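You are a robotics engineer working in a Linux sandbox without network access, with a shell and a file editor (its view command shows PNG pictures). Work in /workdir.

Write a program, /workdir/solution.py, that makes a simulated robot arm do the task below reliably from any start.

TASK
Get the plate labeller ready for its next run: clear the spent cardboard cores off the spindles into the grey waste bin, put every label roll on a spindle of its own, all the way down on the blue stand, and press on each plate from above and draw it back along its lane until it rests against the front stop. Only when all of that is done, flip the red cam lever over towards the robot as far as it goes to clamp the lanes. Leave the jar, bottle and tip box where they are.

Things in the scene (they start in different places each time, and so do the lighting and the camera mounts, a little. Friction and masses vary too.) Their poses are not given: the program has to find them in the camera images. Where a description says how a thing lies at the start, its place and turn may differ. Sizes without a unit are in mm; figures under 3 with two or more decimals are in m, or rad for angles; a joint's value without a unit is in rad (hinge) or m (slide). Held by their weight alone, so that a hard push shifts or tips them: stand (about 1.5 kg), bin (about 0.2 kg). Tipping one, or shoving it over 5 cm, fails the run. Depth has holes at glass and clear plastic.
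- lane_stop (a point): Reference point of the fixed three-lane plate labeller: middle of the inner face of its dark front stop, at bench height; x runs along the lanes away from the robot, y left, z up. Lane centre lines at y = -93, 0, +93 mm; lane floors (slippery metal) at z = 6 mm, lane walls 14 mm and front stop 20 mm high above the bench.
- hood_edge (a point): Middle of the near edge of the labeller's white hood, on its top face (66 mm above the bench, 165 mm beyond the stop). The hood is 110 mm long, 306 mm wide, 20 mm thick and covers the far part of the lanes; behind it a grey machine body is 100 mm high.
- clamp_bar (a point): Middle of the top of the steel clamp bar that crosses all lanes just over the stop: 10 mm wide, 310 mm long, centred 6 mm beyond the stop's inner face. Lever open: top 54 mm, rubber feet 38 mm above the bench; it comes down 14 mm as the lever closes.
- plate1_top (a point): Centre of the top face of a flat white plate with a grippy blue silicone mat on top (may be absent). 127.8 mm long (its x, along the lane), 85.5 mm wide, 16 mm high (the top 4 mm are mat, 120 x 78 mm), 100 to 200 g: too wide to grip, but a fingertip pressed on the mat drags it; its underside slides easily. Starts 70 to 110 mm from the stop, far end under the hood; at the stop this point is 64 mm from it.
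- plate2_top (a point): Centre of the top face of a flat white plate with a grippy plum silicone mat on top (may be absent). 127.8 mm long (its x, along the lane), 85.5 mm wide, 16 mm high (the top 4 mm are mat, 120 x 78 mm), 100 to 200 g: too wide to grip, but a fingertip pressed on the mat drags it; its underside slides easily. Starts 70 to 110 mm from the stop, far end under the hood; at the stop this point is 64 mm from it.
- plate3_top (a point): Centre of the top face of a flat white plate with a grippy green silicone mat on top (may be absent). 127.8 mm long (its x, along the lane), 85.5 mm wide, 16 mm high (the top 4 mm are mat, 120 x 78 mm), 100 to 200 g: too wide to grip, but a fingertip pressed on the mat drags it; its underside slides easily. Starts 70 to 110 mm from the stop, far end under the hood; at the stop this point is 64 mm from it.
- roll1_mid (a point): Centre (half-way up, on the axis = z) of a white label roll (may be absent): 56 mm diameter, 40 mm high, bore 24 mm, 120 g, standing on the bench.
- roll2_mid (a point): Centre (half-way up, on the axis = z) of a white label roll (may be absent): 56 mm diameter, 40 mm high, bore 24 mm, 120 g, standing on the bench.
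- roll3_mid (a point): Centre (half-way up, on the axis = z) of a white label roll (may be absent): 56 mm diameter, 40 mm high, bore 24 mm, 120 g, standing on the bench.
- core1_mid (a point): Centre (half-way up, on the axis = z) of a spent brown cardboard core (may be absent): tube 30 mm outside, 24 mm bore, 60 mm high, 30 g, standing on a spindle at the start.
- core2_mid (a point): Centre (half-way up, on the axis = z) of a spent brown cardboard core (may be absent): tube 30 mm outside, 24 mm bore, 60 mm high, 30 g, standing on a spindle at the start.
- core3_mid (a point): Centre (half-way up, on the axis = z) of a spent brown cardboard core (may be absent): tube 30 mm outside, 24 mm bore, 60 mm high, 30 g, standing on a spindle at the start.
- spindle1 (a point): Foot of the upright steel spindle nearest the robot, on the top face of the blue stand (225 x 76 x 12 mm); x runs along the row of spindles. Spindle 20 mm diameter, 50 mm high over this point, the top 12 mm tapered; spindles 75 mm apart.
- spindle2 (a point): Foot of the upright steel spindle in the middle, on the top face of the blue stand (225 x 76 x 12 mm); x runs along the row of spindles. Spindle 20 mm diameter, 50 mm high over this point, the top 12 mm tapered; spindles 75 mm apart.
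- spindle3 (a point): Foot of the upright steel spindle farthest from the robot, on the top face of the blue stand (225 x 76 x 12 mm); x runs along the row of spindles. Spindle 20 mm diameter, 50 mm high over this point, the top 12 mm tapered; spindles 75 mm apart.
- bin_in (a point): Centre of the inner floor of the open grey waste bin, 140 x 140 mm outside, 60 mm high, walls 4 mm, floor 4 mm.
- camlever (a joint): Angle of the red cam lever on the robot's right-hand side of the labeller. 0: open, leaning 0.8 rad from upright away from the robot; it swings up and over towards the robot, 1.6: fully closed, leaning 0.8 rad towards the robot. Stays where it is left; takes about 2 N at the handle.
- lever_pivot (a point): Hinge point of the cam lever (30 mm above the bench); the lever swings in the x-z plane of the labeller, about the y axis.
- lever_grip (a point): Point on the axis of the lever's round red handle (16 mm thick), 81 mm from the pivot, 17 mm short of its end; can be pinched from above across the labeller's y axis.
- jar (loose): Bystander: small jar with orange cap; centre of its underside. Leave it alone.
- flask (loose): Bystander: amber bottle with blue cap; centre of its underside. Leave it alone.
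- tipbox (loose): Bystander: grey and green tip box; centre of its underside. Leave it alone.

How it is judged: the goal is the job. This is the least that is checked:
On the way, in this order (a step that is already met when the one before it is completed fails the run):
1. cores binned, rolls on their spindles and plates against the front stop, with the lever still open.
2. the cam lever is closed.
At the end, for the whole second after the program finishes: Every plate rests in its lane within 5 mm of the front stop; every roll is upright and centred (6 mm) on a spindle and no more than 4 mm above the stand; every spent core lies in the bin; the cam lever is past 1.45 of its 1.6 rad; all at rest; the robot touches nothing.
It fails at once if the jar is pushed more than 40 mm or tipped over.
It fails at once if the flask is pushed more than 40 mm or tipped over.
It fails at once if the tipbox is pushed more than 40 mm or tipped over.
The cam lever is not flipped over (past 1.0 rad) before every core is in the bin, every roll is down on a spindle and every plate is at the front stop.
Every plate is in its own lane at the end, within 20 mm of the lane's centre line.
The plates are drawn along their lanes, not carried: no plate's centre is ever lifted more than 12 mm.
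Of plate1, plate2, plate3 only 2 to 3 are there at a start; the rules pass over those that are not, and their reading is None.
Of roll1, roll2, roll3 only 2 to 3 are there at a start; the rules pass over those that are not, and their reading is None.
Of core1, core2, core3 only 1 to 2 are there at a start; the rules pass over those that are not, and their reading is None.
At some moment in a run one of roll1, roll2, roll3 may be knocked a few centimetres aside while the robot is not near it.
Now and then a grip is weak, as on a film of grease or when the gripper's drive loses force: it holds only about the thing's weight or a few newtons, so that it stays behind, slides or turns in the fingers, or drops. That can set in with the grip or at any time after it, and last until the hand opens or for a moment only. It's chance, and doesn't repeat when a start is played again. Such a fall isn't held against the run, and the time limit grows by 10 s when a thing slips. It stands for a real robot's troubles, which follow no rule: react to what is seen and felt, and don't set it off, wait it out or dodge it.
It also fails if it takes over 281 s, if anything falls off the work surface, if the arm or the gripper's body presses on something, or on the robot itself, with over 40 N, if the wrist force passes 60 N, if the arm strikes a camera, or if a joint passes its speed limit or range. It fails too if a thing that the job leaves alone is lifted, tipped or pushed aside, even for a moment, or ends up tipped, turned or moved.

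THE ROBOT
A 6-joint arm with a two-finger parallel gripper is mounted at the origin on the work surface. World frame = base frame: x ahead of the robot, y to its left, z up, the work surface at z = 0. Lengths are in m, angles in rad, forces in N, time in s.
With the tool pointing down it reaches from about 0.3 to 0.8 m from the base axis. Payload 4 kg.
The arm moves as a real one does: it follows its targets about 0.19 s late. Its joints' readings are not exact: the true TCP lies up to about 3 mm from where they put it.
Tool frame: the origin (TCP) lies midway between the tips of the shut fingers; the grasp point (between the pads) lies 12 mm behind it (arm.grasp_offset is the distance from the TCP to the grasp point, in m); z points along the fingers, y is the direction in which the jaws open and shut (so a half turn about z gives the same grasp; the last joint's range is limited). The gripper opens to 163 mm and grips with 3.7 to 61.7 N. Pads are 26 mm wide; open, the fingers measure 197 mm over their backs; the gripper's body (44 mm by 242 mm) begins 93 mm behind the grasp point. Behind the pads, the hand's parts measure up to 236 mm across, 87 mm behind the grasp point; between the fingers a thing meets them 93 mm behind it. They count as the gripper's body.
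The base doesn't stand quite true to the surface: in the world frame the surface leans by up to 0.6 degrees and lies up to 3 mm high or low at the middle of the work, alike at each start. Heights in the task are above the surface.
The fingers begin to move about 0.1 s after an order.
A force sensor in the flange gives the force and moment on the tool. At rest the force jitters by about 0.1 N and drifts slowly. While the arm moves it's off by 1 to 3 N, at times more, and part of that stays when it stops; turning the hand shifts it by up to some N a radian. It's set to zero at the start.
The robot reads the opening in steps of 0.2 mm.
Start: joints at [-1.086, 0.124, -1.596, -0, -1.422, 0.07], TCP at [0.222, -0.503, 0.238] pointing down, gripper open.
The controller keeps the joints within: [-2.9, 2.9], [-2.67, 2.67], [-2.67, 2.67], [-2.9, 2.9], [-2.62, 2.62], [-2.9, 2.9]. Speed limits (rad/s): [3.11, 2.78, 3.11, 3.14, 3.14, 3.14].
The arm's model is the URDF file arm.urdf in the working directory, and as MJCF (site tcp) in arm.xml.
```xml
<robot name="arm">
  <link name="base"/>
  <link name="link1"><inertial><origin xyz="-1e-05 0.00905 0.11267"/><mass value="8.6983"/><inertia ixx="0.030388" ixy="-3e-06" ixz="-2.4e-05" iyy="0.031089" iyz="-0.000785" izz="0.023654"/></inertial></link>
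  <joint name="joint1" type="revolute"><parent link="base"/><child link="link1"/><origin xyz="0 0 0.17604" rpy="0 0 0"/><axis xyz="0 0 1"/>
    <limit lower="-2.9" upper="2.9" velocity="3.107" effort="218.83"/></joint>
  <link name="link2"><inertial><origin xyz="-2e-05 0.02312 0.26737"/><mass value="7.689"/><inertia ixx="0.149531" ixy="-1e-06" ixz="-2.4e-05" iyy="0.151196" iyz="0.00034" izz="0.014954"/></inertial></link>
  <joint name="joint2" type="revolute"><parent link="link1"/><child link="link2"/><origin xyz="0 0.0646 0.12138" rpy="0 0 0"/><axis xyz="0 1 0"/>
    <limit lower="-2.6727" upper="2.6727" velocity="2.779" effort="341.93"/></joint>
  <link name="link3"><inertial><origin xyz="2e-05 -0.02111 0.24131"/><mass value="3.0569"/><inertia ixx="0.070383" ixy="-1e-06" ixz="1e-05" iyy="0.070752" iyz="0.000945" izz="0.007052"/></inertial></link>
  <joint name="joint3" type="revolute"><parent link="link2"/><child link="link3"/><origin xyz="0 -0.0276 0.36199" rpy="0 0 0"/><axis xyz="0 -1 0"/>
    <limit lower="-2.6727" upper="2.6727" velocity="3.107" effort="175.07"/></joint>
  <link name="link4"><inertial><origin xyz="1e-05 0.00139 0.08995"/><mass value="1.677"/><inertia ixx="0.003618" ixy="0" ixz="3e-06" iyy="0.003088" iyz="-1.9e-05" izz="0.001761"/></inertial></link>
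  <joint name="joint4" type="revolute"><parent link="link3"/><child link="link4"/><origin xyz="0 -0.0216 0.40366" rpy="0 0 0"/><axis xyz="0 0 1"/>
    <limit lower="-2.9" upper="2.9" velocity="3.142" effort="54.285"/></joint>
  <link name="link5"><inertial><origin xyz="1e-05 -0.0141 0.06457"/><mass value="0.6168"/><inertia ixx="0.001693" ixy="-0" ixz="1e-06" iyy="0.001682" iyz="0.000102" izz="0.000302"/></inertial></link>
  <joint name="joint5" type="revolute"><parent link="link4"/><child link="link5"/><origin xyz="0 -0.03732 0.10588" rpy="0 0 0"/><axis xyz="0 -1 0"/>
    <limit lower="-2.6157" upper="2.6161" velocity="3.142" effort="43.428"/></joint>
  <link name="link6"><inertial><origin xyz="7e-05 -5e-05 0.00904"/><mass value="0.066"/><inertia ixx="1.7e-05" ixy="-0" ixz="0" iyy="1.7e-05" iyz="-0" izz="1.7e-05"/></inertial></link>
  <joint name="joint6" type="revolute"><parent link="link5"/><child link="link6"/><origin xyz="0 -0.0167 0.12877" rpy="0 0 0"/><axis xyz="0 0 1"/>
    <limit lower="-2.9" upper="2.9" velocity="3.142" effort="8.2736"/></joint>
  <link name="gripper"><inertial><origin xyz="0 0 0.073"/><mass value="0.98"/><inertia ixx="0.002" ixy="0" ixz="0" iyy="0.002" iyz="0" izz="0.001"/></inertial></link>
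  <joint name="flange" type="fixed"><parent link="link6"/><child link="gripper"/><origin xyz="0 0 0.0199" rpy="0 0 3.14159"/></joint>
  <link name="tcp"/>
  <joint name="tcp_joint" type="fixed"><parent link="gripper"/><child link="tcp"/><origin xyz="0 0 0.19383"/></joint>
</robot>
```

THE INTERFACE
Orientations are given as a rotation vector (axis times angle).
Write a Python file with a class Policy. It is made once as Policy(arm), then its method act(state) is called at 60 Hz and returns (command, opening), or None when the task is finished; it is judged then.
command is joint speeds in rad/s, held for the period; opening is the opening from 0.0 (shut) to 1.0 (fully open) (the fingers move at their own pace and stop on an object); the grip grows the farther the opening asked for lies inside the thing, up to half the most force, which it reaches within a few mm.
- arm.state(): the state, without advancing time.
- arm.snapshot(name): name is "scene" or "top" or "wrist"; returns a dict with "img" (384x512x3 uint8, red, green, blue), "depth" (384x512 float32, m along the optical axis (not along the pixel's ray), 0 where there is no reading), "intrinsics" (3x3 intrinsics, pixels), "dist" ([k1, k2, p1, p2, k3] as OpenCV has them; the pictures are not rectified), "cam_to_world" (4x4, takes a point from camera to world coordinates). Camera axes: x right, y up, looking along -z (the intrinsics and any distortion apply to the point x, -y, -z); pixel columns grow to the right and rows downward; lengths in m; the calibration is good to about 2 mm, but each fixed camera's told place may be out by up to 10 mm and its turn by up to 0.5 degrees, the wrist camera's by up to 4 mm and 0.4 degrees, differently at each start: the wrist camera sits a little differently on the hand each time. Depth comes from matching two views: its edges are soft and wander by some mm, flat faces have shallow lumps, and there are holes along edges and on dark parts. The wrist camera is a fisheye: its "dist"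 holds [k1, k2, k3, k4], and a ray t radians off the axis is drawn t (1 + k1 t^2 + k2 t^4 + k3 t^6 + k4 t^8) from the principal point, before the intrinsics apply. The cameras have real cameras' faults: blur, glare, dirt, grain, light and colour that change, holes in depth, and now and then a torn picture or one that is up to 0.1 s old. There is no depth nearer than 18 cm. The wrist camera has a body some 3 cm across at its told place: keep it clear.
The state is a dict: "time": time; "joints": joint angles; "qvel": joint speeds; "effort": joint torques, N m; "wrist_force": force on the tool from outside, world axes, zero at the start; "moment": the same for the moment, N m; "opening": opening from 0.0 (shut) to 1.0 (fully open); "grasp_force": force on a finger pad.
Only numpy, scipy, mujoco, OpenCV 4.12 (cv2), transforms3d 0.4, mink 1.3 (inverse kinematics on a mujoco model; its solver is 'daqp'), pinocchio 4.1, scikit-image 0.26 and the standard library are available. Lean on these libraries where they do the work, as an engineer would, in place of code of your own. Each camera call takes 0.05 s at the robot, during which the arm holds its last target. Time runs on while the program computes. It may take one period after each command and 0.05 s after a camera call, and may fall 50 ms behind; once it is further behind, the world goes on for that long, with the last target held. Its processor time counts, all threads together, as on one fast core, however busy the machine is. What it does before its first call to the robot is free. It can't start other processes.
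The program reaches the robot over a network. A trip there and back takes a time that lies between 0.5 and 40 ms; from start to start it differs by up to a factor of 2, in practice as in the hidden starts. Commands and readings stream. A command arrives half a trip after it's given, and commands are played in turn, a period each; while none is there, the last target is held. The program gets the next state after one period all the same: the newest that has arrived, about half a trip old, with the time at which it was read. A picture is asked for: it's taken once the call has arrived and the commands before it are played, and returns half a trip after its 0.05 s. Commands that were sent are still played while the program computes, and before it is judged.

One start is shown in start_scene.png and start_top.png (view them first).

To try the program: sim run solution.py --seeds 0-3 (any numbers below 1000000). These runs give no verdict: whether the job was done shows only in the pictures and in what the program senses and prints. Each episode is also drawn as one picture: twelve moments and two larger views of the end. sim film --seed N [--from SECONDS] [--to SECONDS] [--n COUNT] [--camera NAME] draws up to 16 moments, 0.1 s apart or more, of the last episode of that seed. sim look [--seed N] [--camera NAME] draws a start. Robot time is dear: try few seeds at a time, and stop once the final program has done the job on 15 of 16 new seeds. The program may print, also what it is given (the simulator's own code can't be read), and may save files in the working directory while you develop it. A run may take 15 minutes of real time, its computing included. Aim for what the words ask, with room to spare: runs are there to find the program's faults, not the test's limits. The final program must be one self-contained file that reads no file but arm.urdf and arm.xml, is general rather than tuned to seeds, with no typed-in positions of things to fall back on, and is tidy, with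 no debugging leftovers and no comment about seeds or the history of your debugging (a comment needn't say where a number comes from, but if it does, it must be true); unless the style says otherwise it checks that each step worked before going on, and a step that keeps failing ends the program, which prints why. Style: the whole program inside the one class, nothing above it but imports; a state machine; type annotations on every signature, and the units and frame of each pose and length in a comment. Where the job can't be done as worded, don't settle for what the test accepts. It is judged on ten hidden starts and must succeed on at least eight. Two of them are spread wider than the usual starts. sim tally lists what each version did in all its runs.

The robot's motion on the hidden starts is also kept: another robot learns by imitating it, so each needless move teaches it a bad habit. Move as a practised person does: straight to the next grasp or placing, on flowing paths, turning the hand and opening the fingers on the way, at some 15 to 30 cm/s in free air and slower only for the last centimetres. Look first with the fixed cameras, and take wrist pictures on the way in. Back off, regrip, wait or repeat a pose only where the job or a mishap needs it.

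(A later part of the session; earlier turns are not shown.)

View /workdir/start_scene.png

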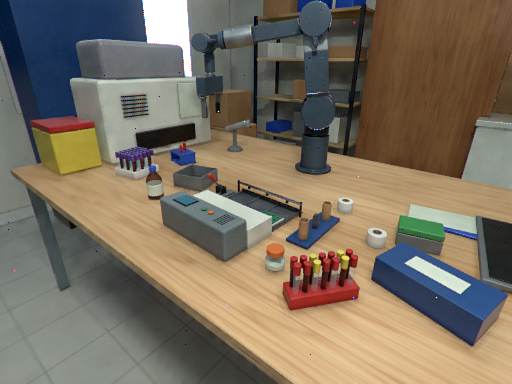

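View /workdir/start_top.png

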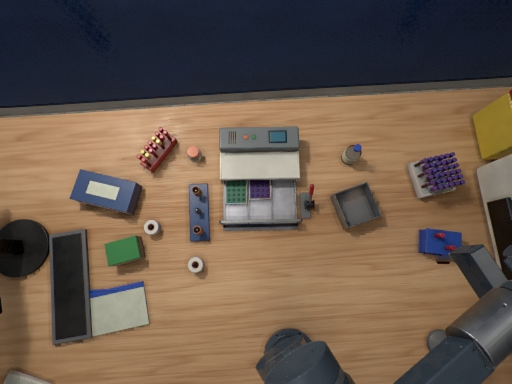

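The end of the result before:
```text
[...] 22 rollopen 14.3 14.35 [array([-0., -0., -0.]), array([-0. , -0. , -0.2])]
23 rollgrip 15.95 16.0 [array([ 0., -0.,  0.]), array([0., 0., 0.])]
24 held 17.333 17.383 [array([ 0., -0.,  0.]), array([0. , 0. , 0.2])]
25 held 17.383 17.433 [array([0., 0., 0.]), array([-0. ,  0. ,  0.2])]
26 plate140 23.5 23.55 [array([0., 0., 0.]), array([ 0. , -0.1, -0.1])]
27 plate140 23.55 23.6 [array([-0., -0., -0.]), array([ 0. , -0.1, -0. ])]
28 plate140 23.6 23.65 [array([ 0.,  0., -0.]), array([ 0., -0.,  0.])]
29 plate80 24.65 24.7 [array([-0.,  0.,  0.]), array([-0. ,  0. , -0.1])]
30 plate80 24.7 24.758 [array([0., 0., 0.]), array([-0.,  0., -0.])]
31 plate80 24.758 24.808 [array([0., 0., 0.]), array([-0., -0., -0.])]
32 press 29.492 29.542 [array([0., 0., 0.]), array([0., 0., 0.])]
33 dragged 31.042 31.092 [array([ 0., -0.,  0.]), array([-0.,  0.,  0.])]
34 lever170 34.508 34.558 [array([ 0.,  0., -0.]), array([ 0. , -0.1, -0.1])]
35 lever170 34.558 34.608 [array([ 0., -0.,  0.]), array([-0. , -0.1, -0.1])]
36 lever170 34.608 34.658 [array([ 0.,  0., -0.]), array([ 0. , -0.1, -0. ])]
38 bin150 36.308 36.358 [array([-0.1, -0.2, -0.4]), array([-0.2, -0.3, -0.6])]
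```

```bash
cd /workdir; cat > dev/show.py <<'E'
from u import *
import sys
d=load(sys.argv[1]); t=[]
for i in map(int,sys.argv[2:]):
    s=d['shots'][i]; W=cloud(s); c=(slice(80,260),slice(150,390))
    a=np.hstack([s['img'][c][...,::-1],hcol(W[...,2],-0.005,0.09)[c]]); a=cv2.resize(a,None,fx=2,fy=2,interpolation=cv2.INTER_NEAREST); cv2.putText(a,f"{i} {s['tag']}",(5,15),0,0.5,(0,255,0)); t.append(a)
if len(t)%2: t.append(t[0]*0)
cv2.imwrite('pics/a.png',np.vstack([np.hstack(t[i:i+2]) for i in range(0,len(t),2)]))
E
python dev/show.py data/p1.pkl 6 10 12 16 19 22 23 24; cp pics/a.png pics/b.png;  python dev/show.py data/p1.pkl 26 29 32 33 34 38 3 5
```

View /workdir/pics/b.png

View /workdir/pics/a.png

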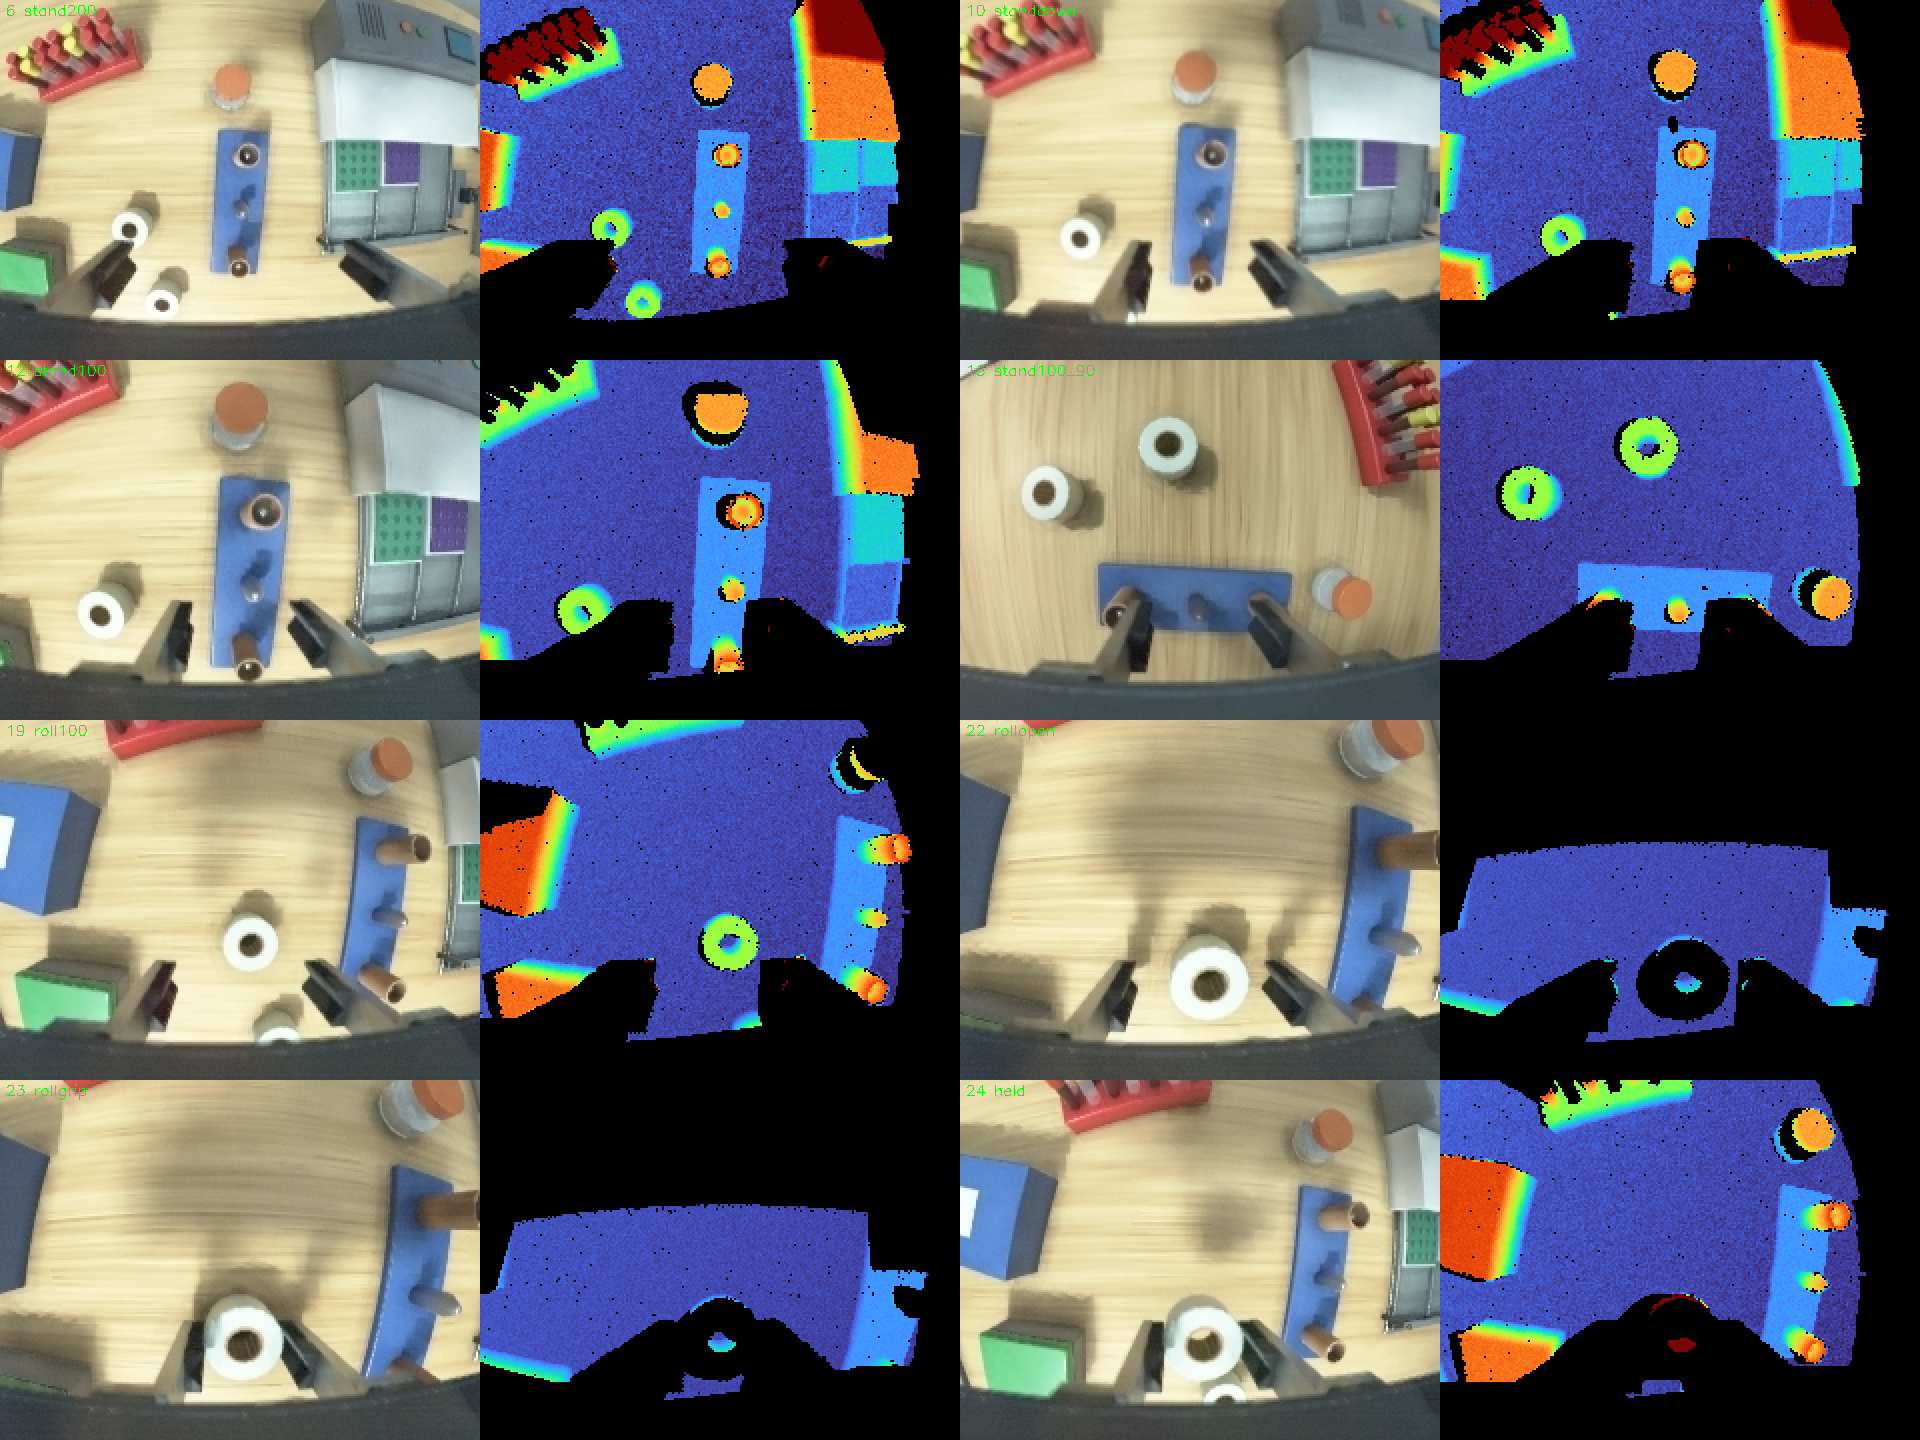

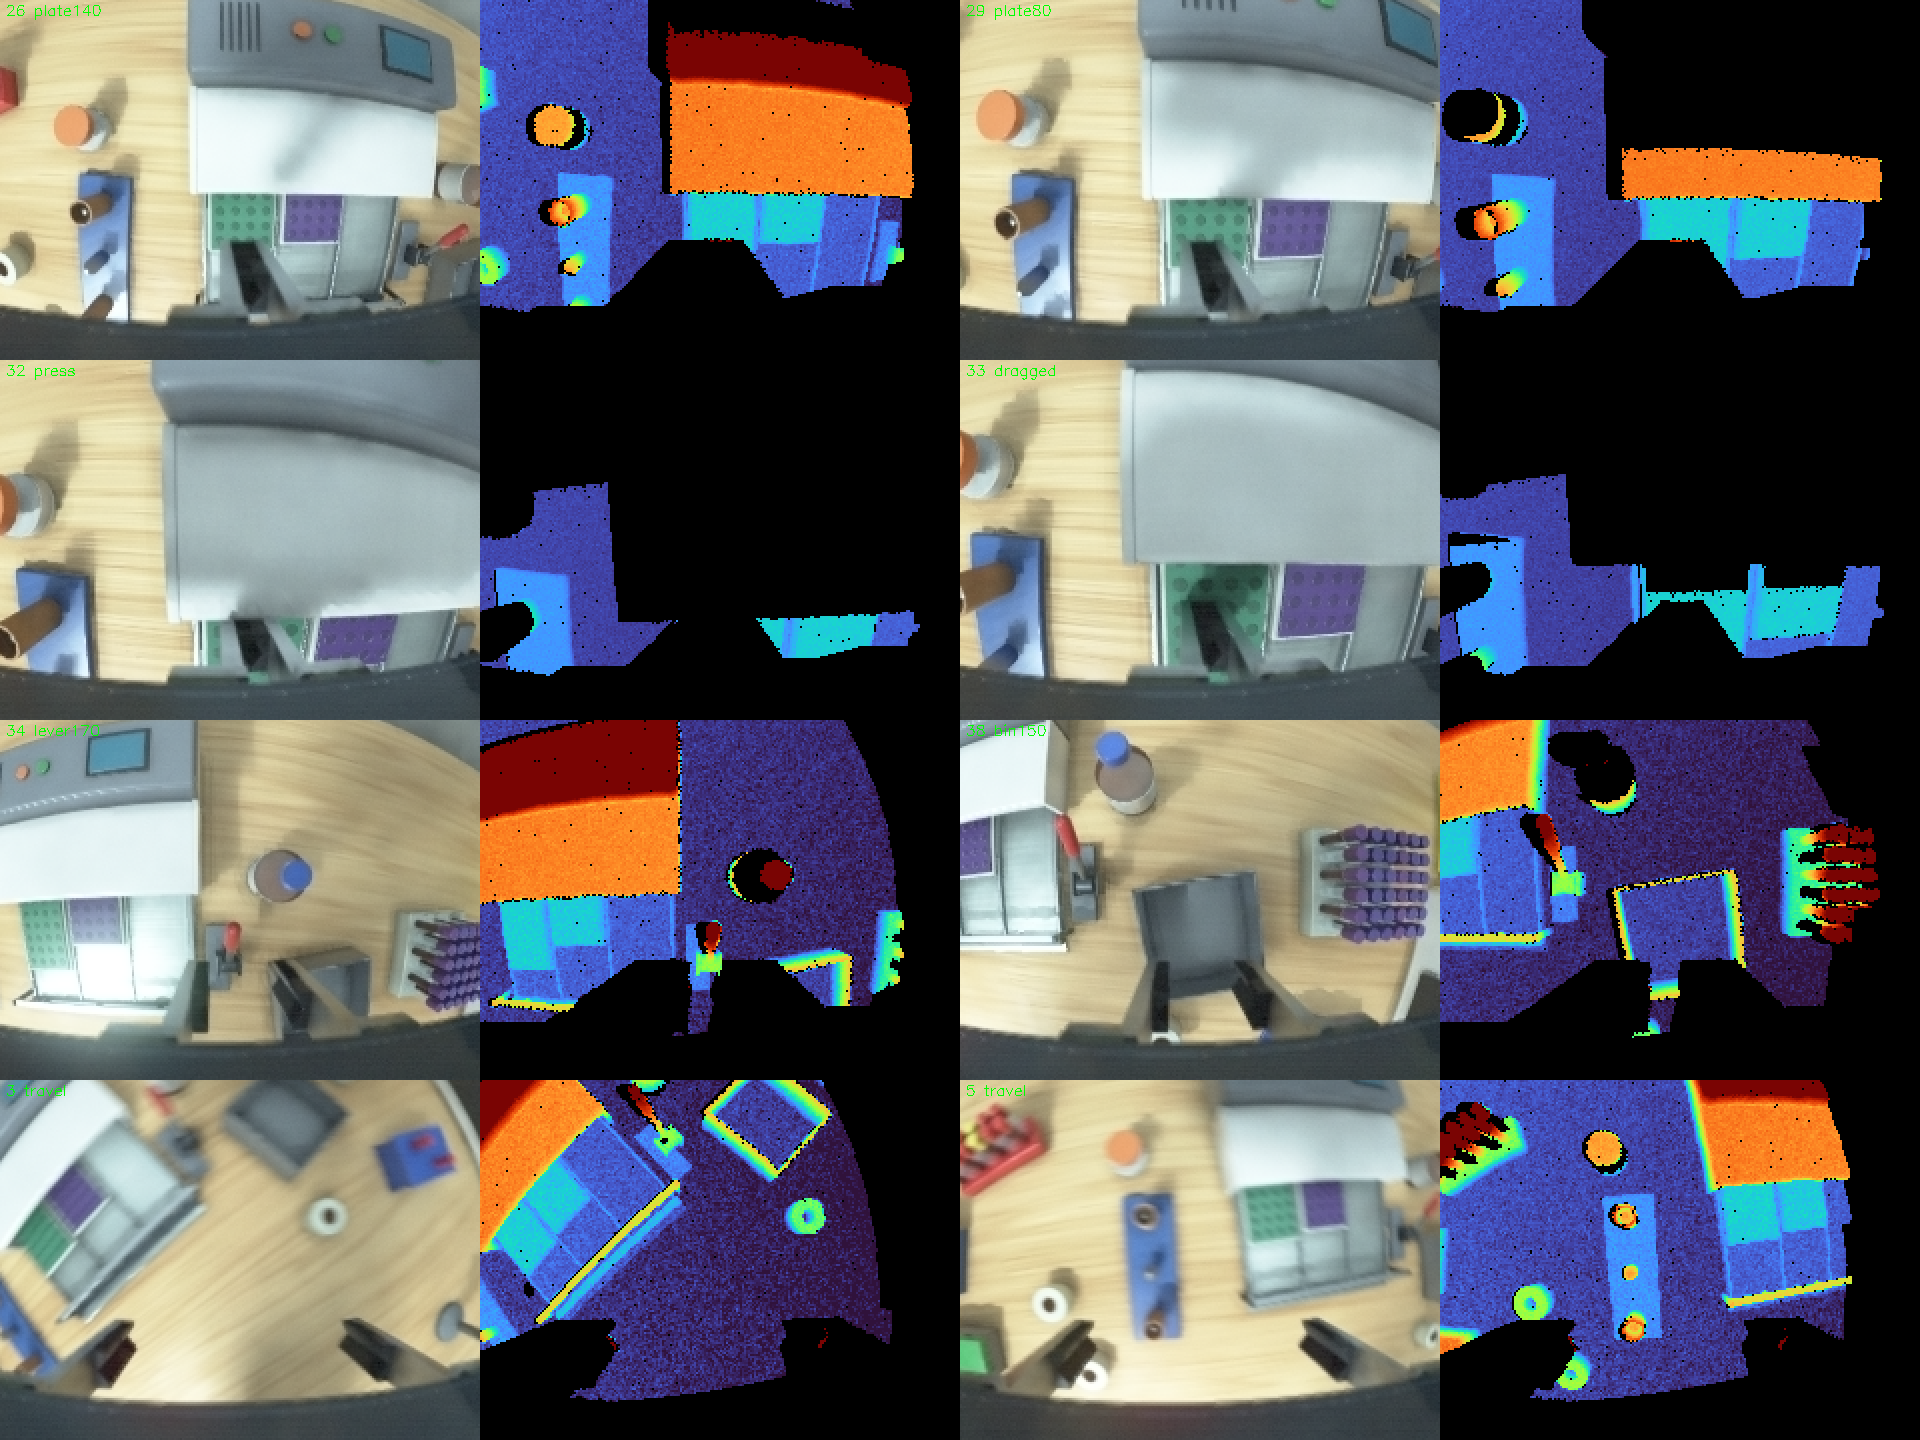

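```bash
cd /workdir; cat > dev/a.py <<'E'
from u import *
rows=[]
def tipview(s,q,w):
    T=fk(q); xs=np.arange(0.03,-0.05,-0.00025); out=[]
    for sg in(-1,1):
        ys=sg*w/2+np.arange(-0.025,0.025,0.00025)
        P=np.stack(np.broadcast_arrays(xs[:,None],ys[None,:],0.),-1)@T[:3,:3].T+T[:3,3]
        uv=project(s,P).astype(np.float32); im=cv2.remap(s['img'][...,::-1],uv[...,0],uv[...,1],cv2.INTER_CUBIC).copy()
        im[::4,100]=(0,0,255); im[68,::4]=(0,0,255); im[172,::4]=(0,0,255); out.append(im)
    return np.hstack(out)
for i in range(8):
    d=load(f'data/s{i}.pkl'); rows.append(tipview(d['wrist'][1],d['state']['joints'],0.163))
d=load('data/p1.pkl')
for i in (3,6,12,19):
    s=d['shots'][i]; rows.append(tipview(s,s['before']['joints'],0.163*s['before']['opening']))
cv2.imwrite('pics/a.png',np.vstack([np.hstack(rows[i:i+4]) for i in (0,4,8)]))
# hood edge
for i in (26,29):
    W=cloud(d['shots'][i]); k=(abs(W[...,1]-0.034)<0.015)&(abs(W[...,2]-0.068)<0.008)&(W[...,0]>0.6); print('hood',np.percentile(W[k][:,0],[0,1,3]),np.median(W[k][:,2]))
# lag
L=d['log']; t=np.array([l[0]['time'] for l in L]); P=np.array([fk(l[0]['joints'])[:3,3] for l in L]); C=np.array([l[1] for l in L])
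from scipy.optimize import least_squares
from scipy.signal import lsim
sl=slice(1100,1320); tt=np.arange(220)/60
def f(p):
    u=np.stack([np.interp(tt-p[0],tt,C[sl,k]-C[1100,k]) for k in (1,2)],1)
    return np.concatenate([lsim(([p[1]**2],[1,2*p[2]*p[1],p[1]**2]),u[:,j],tt)[1]-(P[sl,k]-P[1100,k]) for j,k in enumerate((1,2))])
r=least_squares(f,[0.05,15,1]); print(r.x,np.abs(r.fun).max())
for i in range(1612,1640,2): print(i,C[i,2],P[i,2],L[i][0]['wrist_force'],L[i][0]['grasp_force'])
for i in range(786,812,2): print(i,L[i][3],L[i][0]['opening'],L[i][0]['grasp_force'])
E
python dev/a.py
```

View /workdir/pics/a.png

```text
hood [0.6528 0.6548 0.6573] 0.06688384468728362
hood [0.6176 0.6519 0.6544] 0.06679386084058991
[  0.1446 543.8517  11.9361] 0.0039001668784894063
1612 0.021265244037109353 0.0225243151079218 [-27.255    3.2321  13.703 ] 14.913968198234215
1614 0.02113191070377602 0.022392330927677007 [-27.3955   3.3626  13.7442] 15.002150036743842
1616 0.020998577370442688 0.02229468314662389 [-27.7727   3.2882  14.0194] 15.090764117776416
1618 0.020865244037109355 0.022190777314795296 [-28.2427   3.4558  13.9578] 15.179313775151968
1620 0.020731910703776023 0.02208948574830838 [-28.0037   3.4048  14.0299] 15.268511498579755
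1622 0.020665244037109357 0.02197236062759375 [-28.1965   3.4279  15.2134] 15.852580063354935
1624 0.020665244037109357 0.02191083426916879 [-28.9616   3.4397  17.9003] 17.445700868338463
1626 0.020665244037109357 0.021877711015020312 [-29.3739   3.4946  19.6818] 18.381354859757266
1628 0.020665244037109357 0.021885821922519172 [-29.3966   3.582   19.7849] 18.471192464467094
1630 0.020665244037109357 0.021884007756048485 [-29.4511   3.5195  19.7956] 18.472999755695128
1632 0.020665244037109357 0.021895381919316004 [-29.4719   3.5776  19.9735] 18.563371118907526
1634 0.020665244037109357 0.02189415000415823 [-30.2323   3.5334  20.2524] 18.823448062894386
1636 0.020665244037109357 0.02189387139464752 [-30.1564   3.7653  20.3412] 18.818879670852766
1638 0.020665244037109357 0.021882740629100172 [-30.3497   3.5382  20.1237] 18.819686057822764
786 0.25 0.5997060984570168 0.0
788 0.25 0.5997060984570168 0.0
790 0.25 0.5997060984570168 0.0
792 0.25 0.5997060984570168 0.0
794 0.25 0.5863335782512858 0.0
796 0.25 0.5595885378398237 0.0
798 0.25 0.5256429096252755 0.0
800 0.25 0.4886113152094049 0.0
802 0.25 0.44952240999265247 0.0
804 0.25 0.41043350477590007 0.0
806 0.25 0.37031594415870683 0.022965355710766744
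808 0.25 0.34459955914768553 30.939078605733812
810 0.25 0.34357090374724464 30.851753996685147
```

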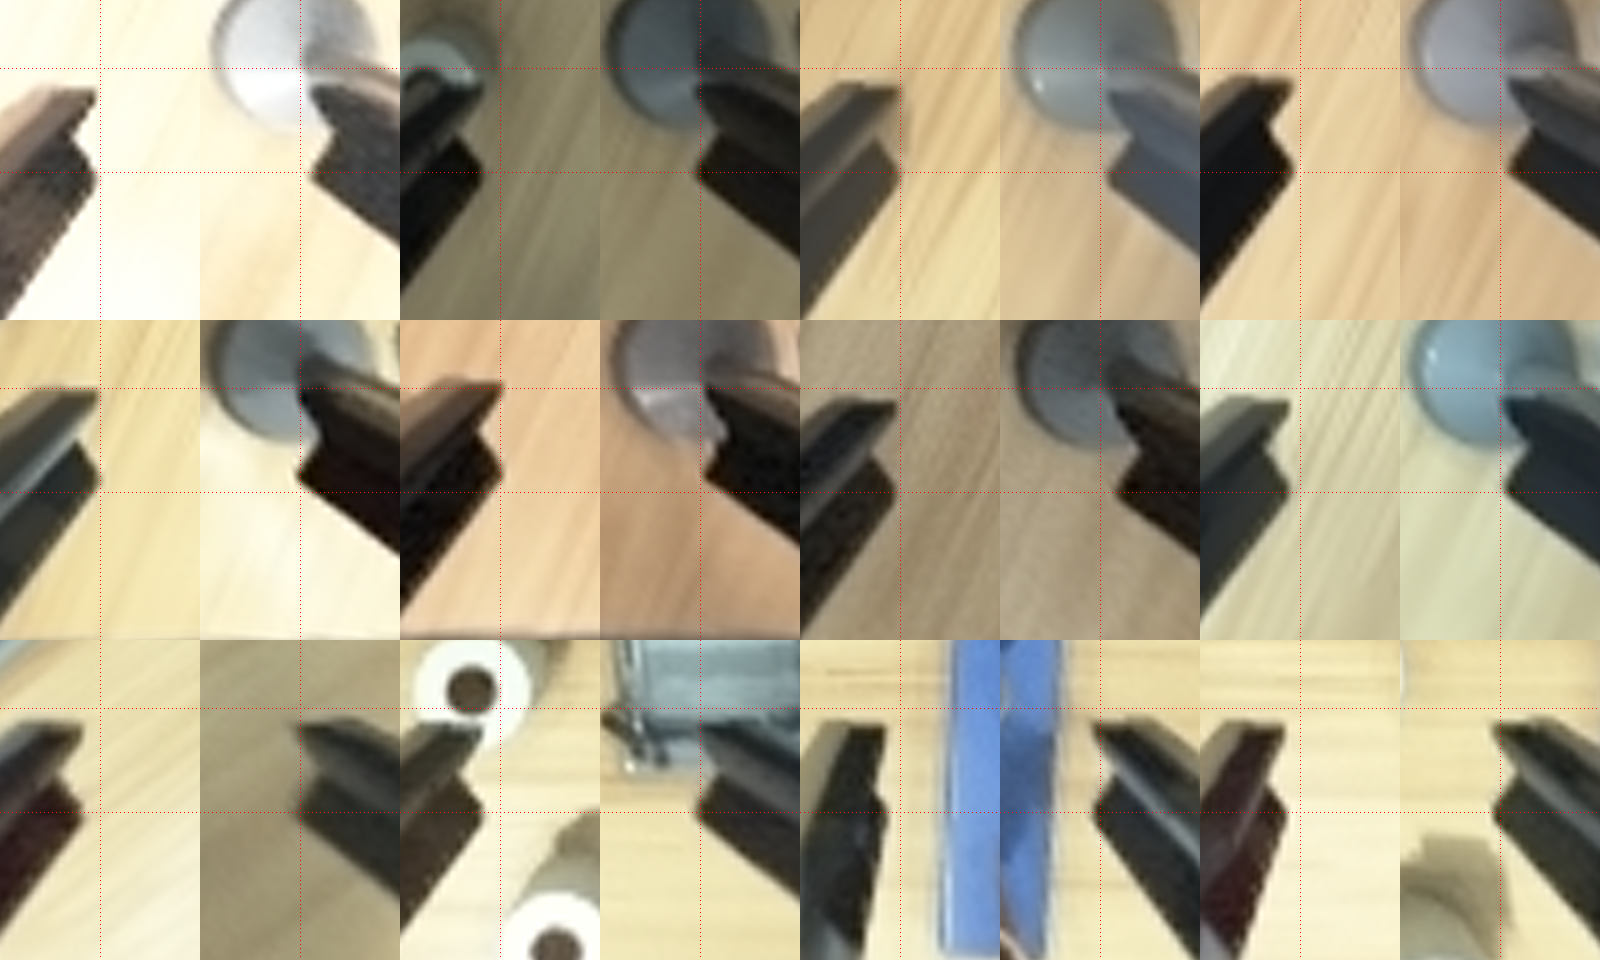

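```bash
cd /workdir; cat > solution.py <<'E'
from collections import Counter, deque
from dataclasses import dataclass, field
from typing import Any, Callable, Generator, NamedTuple, Optional

import cv2
import mink
import mujoco
import numpy as np
from scipy.optimize import least_squares
from scipy.spatial.transform import Rotation


class Policy:
    """Readies the plate labeller: cores to the bin, rolls on spindles, plates forward, lever over.

    A state machine: each state is a generator that yields one command per period and
    returns the name of the next state.

    Units are m, rad, s and N throughout. Frames and poses:
      world      the robot's base frame; x, y and z are in it unless said otherwise.
      height     distance above the bench, which is not quite the world's z = 0.
      hand pose  [x, y, z, yaw, tilt] of the TCP in the world. At yaw = tilt = 0 the fingers point
                 down, the jaws move along y and the camera is on the +x side; tilt is about the
                 jaw axis.
      place      [x, y, z, yaw] of a thing's own frame in the world, z being that of the bench there.
    """

    Command = tuple[np.ndarray, float]  # joint speeds (rad/s), opening (0 to 1)
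    Motion = Generator[Command, None, bool]  # returns whether it ran its course
    State = Generator[Command, None, str]  # returns the next state

    class Layer(NamedTuple):
        """A thing's outline at one height: a rounded rectangle, m, in the thing's frame."""
        height: float  # of the face, above what the thing stands on
        half_x: float
        half_y: float
        corner: float = 0.0  # corner radius
        wall: float = 1.0  # hollow beyond this distance inside the outline
        centres: tuple[float, ...] = (0.0,)  # x of each copy of the outline
        slack: float = 0.0  # extra height error allowed on thin or curved parts
        covered: bool = False  # whether higher things may stand on it

    @dataclass
    class Thing:
        """What is known of one thing."""
        shape: str
        place: np.ndarray  # m and rad, world
        base: float = 0.0  # m, height of what it stands on
        spread: np.ndarray = field(default_factory=np.array([0.015, 0.015, 0.01, 0.03]).copy)  # sigma of place

    @dataclass
    class Shot:
        """One picture with its depth turned into points."""
        camera: str
        raw: dict[str, Any]
        pose: np.ndarray  # 4x4, camera (x right, y down, z forward) to world, m
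        points: np.ndarray  # m, world, per pixel; NaN without depth
        height: np.ndarray  # m above the bench, per pixel
        bench: np.ndarray  # world z of the bench = bench @ (x, y, 1), m
        drift: np.ndarray  # sigma that the hand's motion adds to a place seen here, m and rad

    class GiveUp(Exception):
        """A step keeps failing."""

    # Motion.
    DT = 1 / 60  # s
    FAST, NEAR, SLOW, TOUCH = 0.27, 0.16, 0.05, 0.012  # m/s: free air, up and down, last cm, contact
    TURN_RATE = 1.3  # rad/s
    BLEND = 21  # periods over which corners are rounded
    HEADROOM = 0.025  # m kept above things while travelling
    BUMP = 15.0  # N, an unforeseen contact
    TRIES = 4

    # Gripper, m, tool frame.
    STROKE = 0.163
    GRASP_BACK = 0.012  # grasp point behind the TCP
    FINGER_THICK, FINGER_HALF_WIDTH = 0.017, 0.015
    BODY_BACK, BODY_HALF_X, BODY_HALF_Y = 0.098, 0.022, 0.121
    PAD_CORNER = 0.0115  # |x| of the pads' outer corners
    FIRM, LIGHT = 0.008, 0.0012  # how far inside a thing the opening is asked for

    # Things, m, each in its own frame; the labeller's is at lane_stop.
    ROLL_WIDTH, ROLL_HEIGHT = 0.056, 0.040
    CORE_WIDTH, CORE_HEIGHT = 0.030, 0.060
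    STAND_TOP, SPINDLE_TOP = 0.012, 0.062
    SPINDLES = (-0.075, 0.0, 0.075)  # x
    LANES = (0.093, 0.0, -0.093)  # y, in working order
    PLATE_LENGTH, PLATE_TOP = 0.1278, 0.022
    BAR_X, HOOD_X = 0.011, 0.165  # the lanes are open from above between these
    PIVOT_HEIGHT, LEVER_ARM, HANDLE_WIDTH = 0.030, 0.081, 0.016
    LEVER_LEAN = 0.8  # rad from upright: + open, - closed
    SHAPES = {
        "labeller": (Layer(0.066, 0.055, 0.153, centres=(0.220,)),
                     Layer(0.052, 0.005, 0.155, centres=(0.006,), slack=0.008)),
        "stand": (Layer(0.012, 0.1125, 0.038, covered=True),),
        "spindles": (Layer(0.055, 0.011, 0.011, 0.011, centres=SPINDLES, slack=0.018),),
        "bin": (Layer(0.052, 0.073, 0.073, wall=0.011, slack=0.015),),
        "roll": (Layer(0.040, 0.028, 0.028, 0.028, wall=0.016),),
        "lying roll": (Layer(0.055, 0.020, 0.015), Layer(0.048, 0.020, 0.026, slack=0.008)),
        "core": (Layer(0.055, 0.015, 0.015, 0.015, slack=0.012),),
        "lying core": (Layer(0.027, 0.030, 0.014, slack=0.003),),
    }

    # Height map of the work area, m, world.
    MAP_ORIGIN, MAP_CELL, MAP_SIZE = np.array([0.15, -0.70]), 0.005, (170, 280)

    def __init__(self, arm: Any) -> None:
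        self.arm = arm
        model = mujoco.MjModel.from_xml_path("arm.xml")
        self.target = mink.Configuration(model)  # joint targets sent so far
        self.actual = mink.Configuration(model)  # joints as read
        self.task = mink.FrameTask("tcp", "site", position_cost=1.0, orientation_cost=1.0)
        self.limits = [mink.ConfigurationLimit(model, min_distance_from_limits=0.05),
                       mink.VelocityLimit(model, {f"joint{i + 1}": 2.2 for i in range(6)})]
        window = np.bartlett(self.BLEND + 2)[1:-1]
        self.blend = window / window.sum()

        self.now: dict[str, Any] = {}
        self.hand = np.zeros(5)  # hand pose as read
        self.lead = np.zeros(5)  # hand pose that runs along straight legs; the target is its moving average
        self.home = np.zeros(5)  # hand pose at the start, clear of the top camera's view
        self.leads: deque[np.ndarray] = deque(maxlen=self.BLEND)
        self.hands: deque[np.ndarray] = deque(maxlen=4)
        self.forces: deque[np.ndarray] = deque(maxlen=15)  # N, world
        self.rest_force = np.zeros(3)  # N, world, wrist reading without contact
        self.gap = self.STROKE  # m, opening asked for
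        self.held: Optional[Policy.Thing] = None
        self.held_width = 0.0  # m
        self.hang = 0.0  # m that the held thing reaches below the TCP

        self.rays: dict[str, np.ndarray] = {}
        self.templates: dict[tuple[Policy.Layer, float], np.ndarray] = {}
        self.mount_fixes: list[np.ndarray] = []  # m, tool frame, true minus told wrist camera place
        self.top_fix = np.zeros(2)  # m, world x and y, true minus told for what the top camera sees
        self.top_fixed = False
        self.relief = np.zeros(self.MAP_SIZE, np.float32)  # m, heights of all but the rolls and cores

        self.labeller = self.stand = self.bin = self.lever = None
        self.spindles: list[Optional[str]] = []  # what each spindle holds
        self.loose: list[Policy.Thing] = []  # rolls and cores neither on a spindle nor in the bin
        self.plates: dict[float, float] = {}  # lane y -> gap to the stop, m, of plates still to draw
        self.mat_fix: Optional[float] = None  # m, felt minus seen z of the mats
        self.lean = self.LEVER_LEAN
        self.binned = 0
        self.missing: Optional[str] = None  # "roll" or "core" that has been lost
        self.failures: Counter[str] = Counter()
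        self.machine = self._run()

    def act(self, state: dict[str, Any]) -> Optional[Command]:
        self.now = state
        self.actual.update(state["joints"])
        tool = self._tool()
        yaw = np.arctan2(tool[0, 1], -tool[1, 1])
        yaw = self.lead[3] + self._wrap(yaw - self.lead[3], 2 * np.pi)
        self.hand = np.array([*tool[:3, 3], yaw, -np.arcsin(tool[2, 0])])
        self.hands.append(self.hand)
        self.forces.append(np.asarray(state["wrist_force"]))
        return next(self.machine, None)

    def _run(self) -> Generator[Command, None, None]:
        states = {"survey": self._survey, "choose": self._choose, "pull core": self._pull_core,
                  "pick": self._pick, "bin core": self._bin_core, "mount roll": self._mount_roll,
                  "search": self._search, "draw plate": self._draw_plate, "close lever": self._close_lever}
        name = "survey"
        try:
            while name != "done":
                name = yield from states[name]()
        except self.GiveUp as reason:
            print(f"Stopped in state '{name}': {reason}")
        yield from self._settle()

    def _failed(self, what: str) -> None:
        """Counts a failed step and ends the program when it keeps failing."""
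        self.failures[what] += 1
        print(f"{self.now['time']:.1f} s: {what}")
        if self.failures[what] >= self.TRIES:
            raise self.GiveUp(f"{what}, {self.TRIES} times")

    # ---------------------------------------------------------------- states

    def _survey(self) -> State:
        """Finds everything with the top camera."""
        self.target.update(self.now["joints"])
        self.home = self.hand.copy()
        self._halt()
        while True:
            self._shoot("wrist")
            problem = self._read_scene(self._shoot("top"))
            if problem is None:
                return "choose"
            self._failed(problem)
            yield from self._wait(0.2)

    def _choose(self) -> State:
        """Takes the next part of the job; the lever comes last."""
        yield from ()
        if self.missing:
            return "search"
        if any("core" in thing.shape for thing in self.loose):
            return "pick"
        if "core" in self.spindles:
            return "pull core"
        if self.loose:
            return "pick"
        return "draw plate" if self.plates else "close lever"

    def _pull_core(self) -> State:
        """Grips a core on its spindle and draws it off."""
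        index = self.spindles.index("core")
        grip = self.STAND_TOP + 0.028  # m, TCP height
        turn = self._free_turn(self._at(self.stand, self.SPINDLES[index], 0, grip), 0.066, 0.5)

        def aim() -> np.ndarray:
            return self._at(self.stand, self.SPINDLES[index], 0, grip, turn)

        def look() -> bool:
            self._see_stand(self._shoot("wrist"))
            return self.spindles[index] == "core"

        self.gap = 0.066
        if not (yield from self._reach(aim, look)):
            self._failed("could not reach a core")
            return "choose"
        if not (yield from self._grip(self.CORE_WIDTH, self.FIRM)):
            self._failed("no hold on a core")
            yield from self._let_go(0.066, 0.06)
            return "choose"
        self.spindles[index] = None
        self.held, self.hang = self.Thing("core", self.stand.place.copy()), grip - self.STAND_TOP
        self._disturb(self.stand)
        if not (yield from self._move(self._raised(0.085), self.NEAR)):
            return self._lost()
        return "bin core"

    def _bin_core(self) -> State:
        """Carries the held core into the bin and sees that it lies there."""
        side = 0.026 if self.binned % 2 else -0.026  # m along the jaw axis, so two cores do not meet
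        turn = self.lead[3] - self.bin.place[3]

        def aim() -> np.ndarray:
            return self._at(self.bin, -side * np.sin(turn), side * np.cos(turn), 0.042 + self.hang, turn)

        def look() -> bool:
            self._see(self._shoot("wrist"), self.bin)
            return True

        if not (yield from self._reach(aim, look, drop=0.05, looks=1)):
            return self._lost()
        yield from self._let_go(0.066, 0.06)
        if self._cores_in_bin(self._shoot("wrist"), aim()[:2]) < 0.15:
            self._failed("the core is not to be seen in the bin")
            self.missing = "core"
        else:
            self.binned += 1
        return "choose"

    def _pick(self) -> State:
        """Picks up the nearest loose thing, cores before rolls."""
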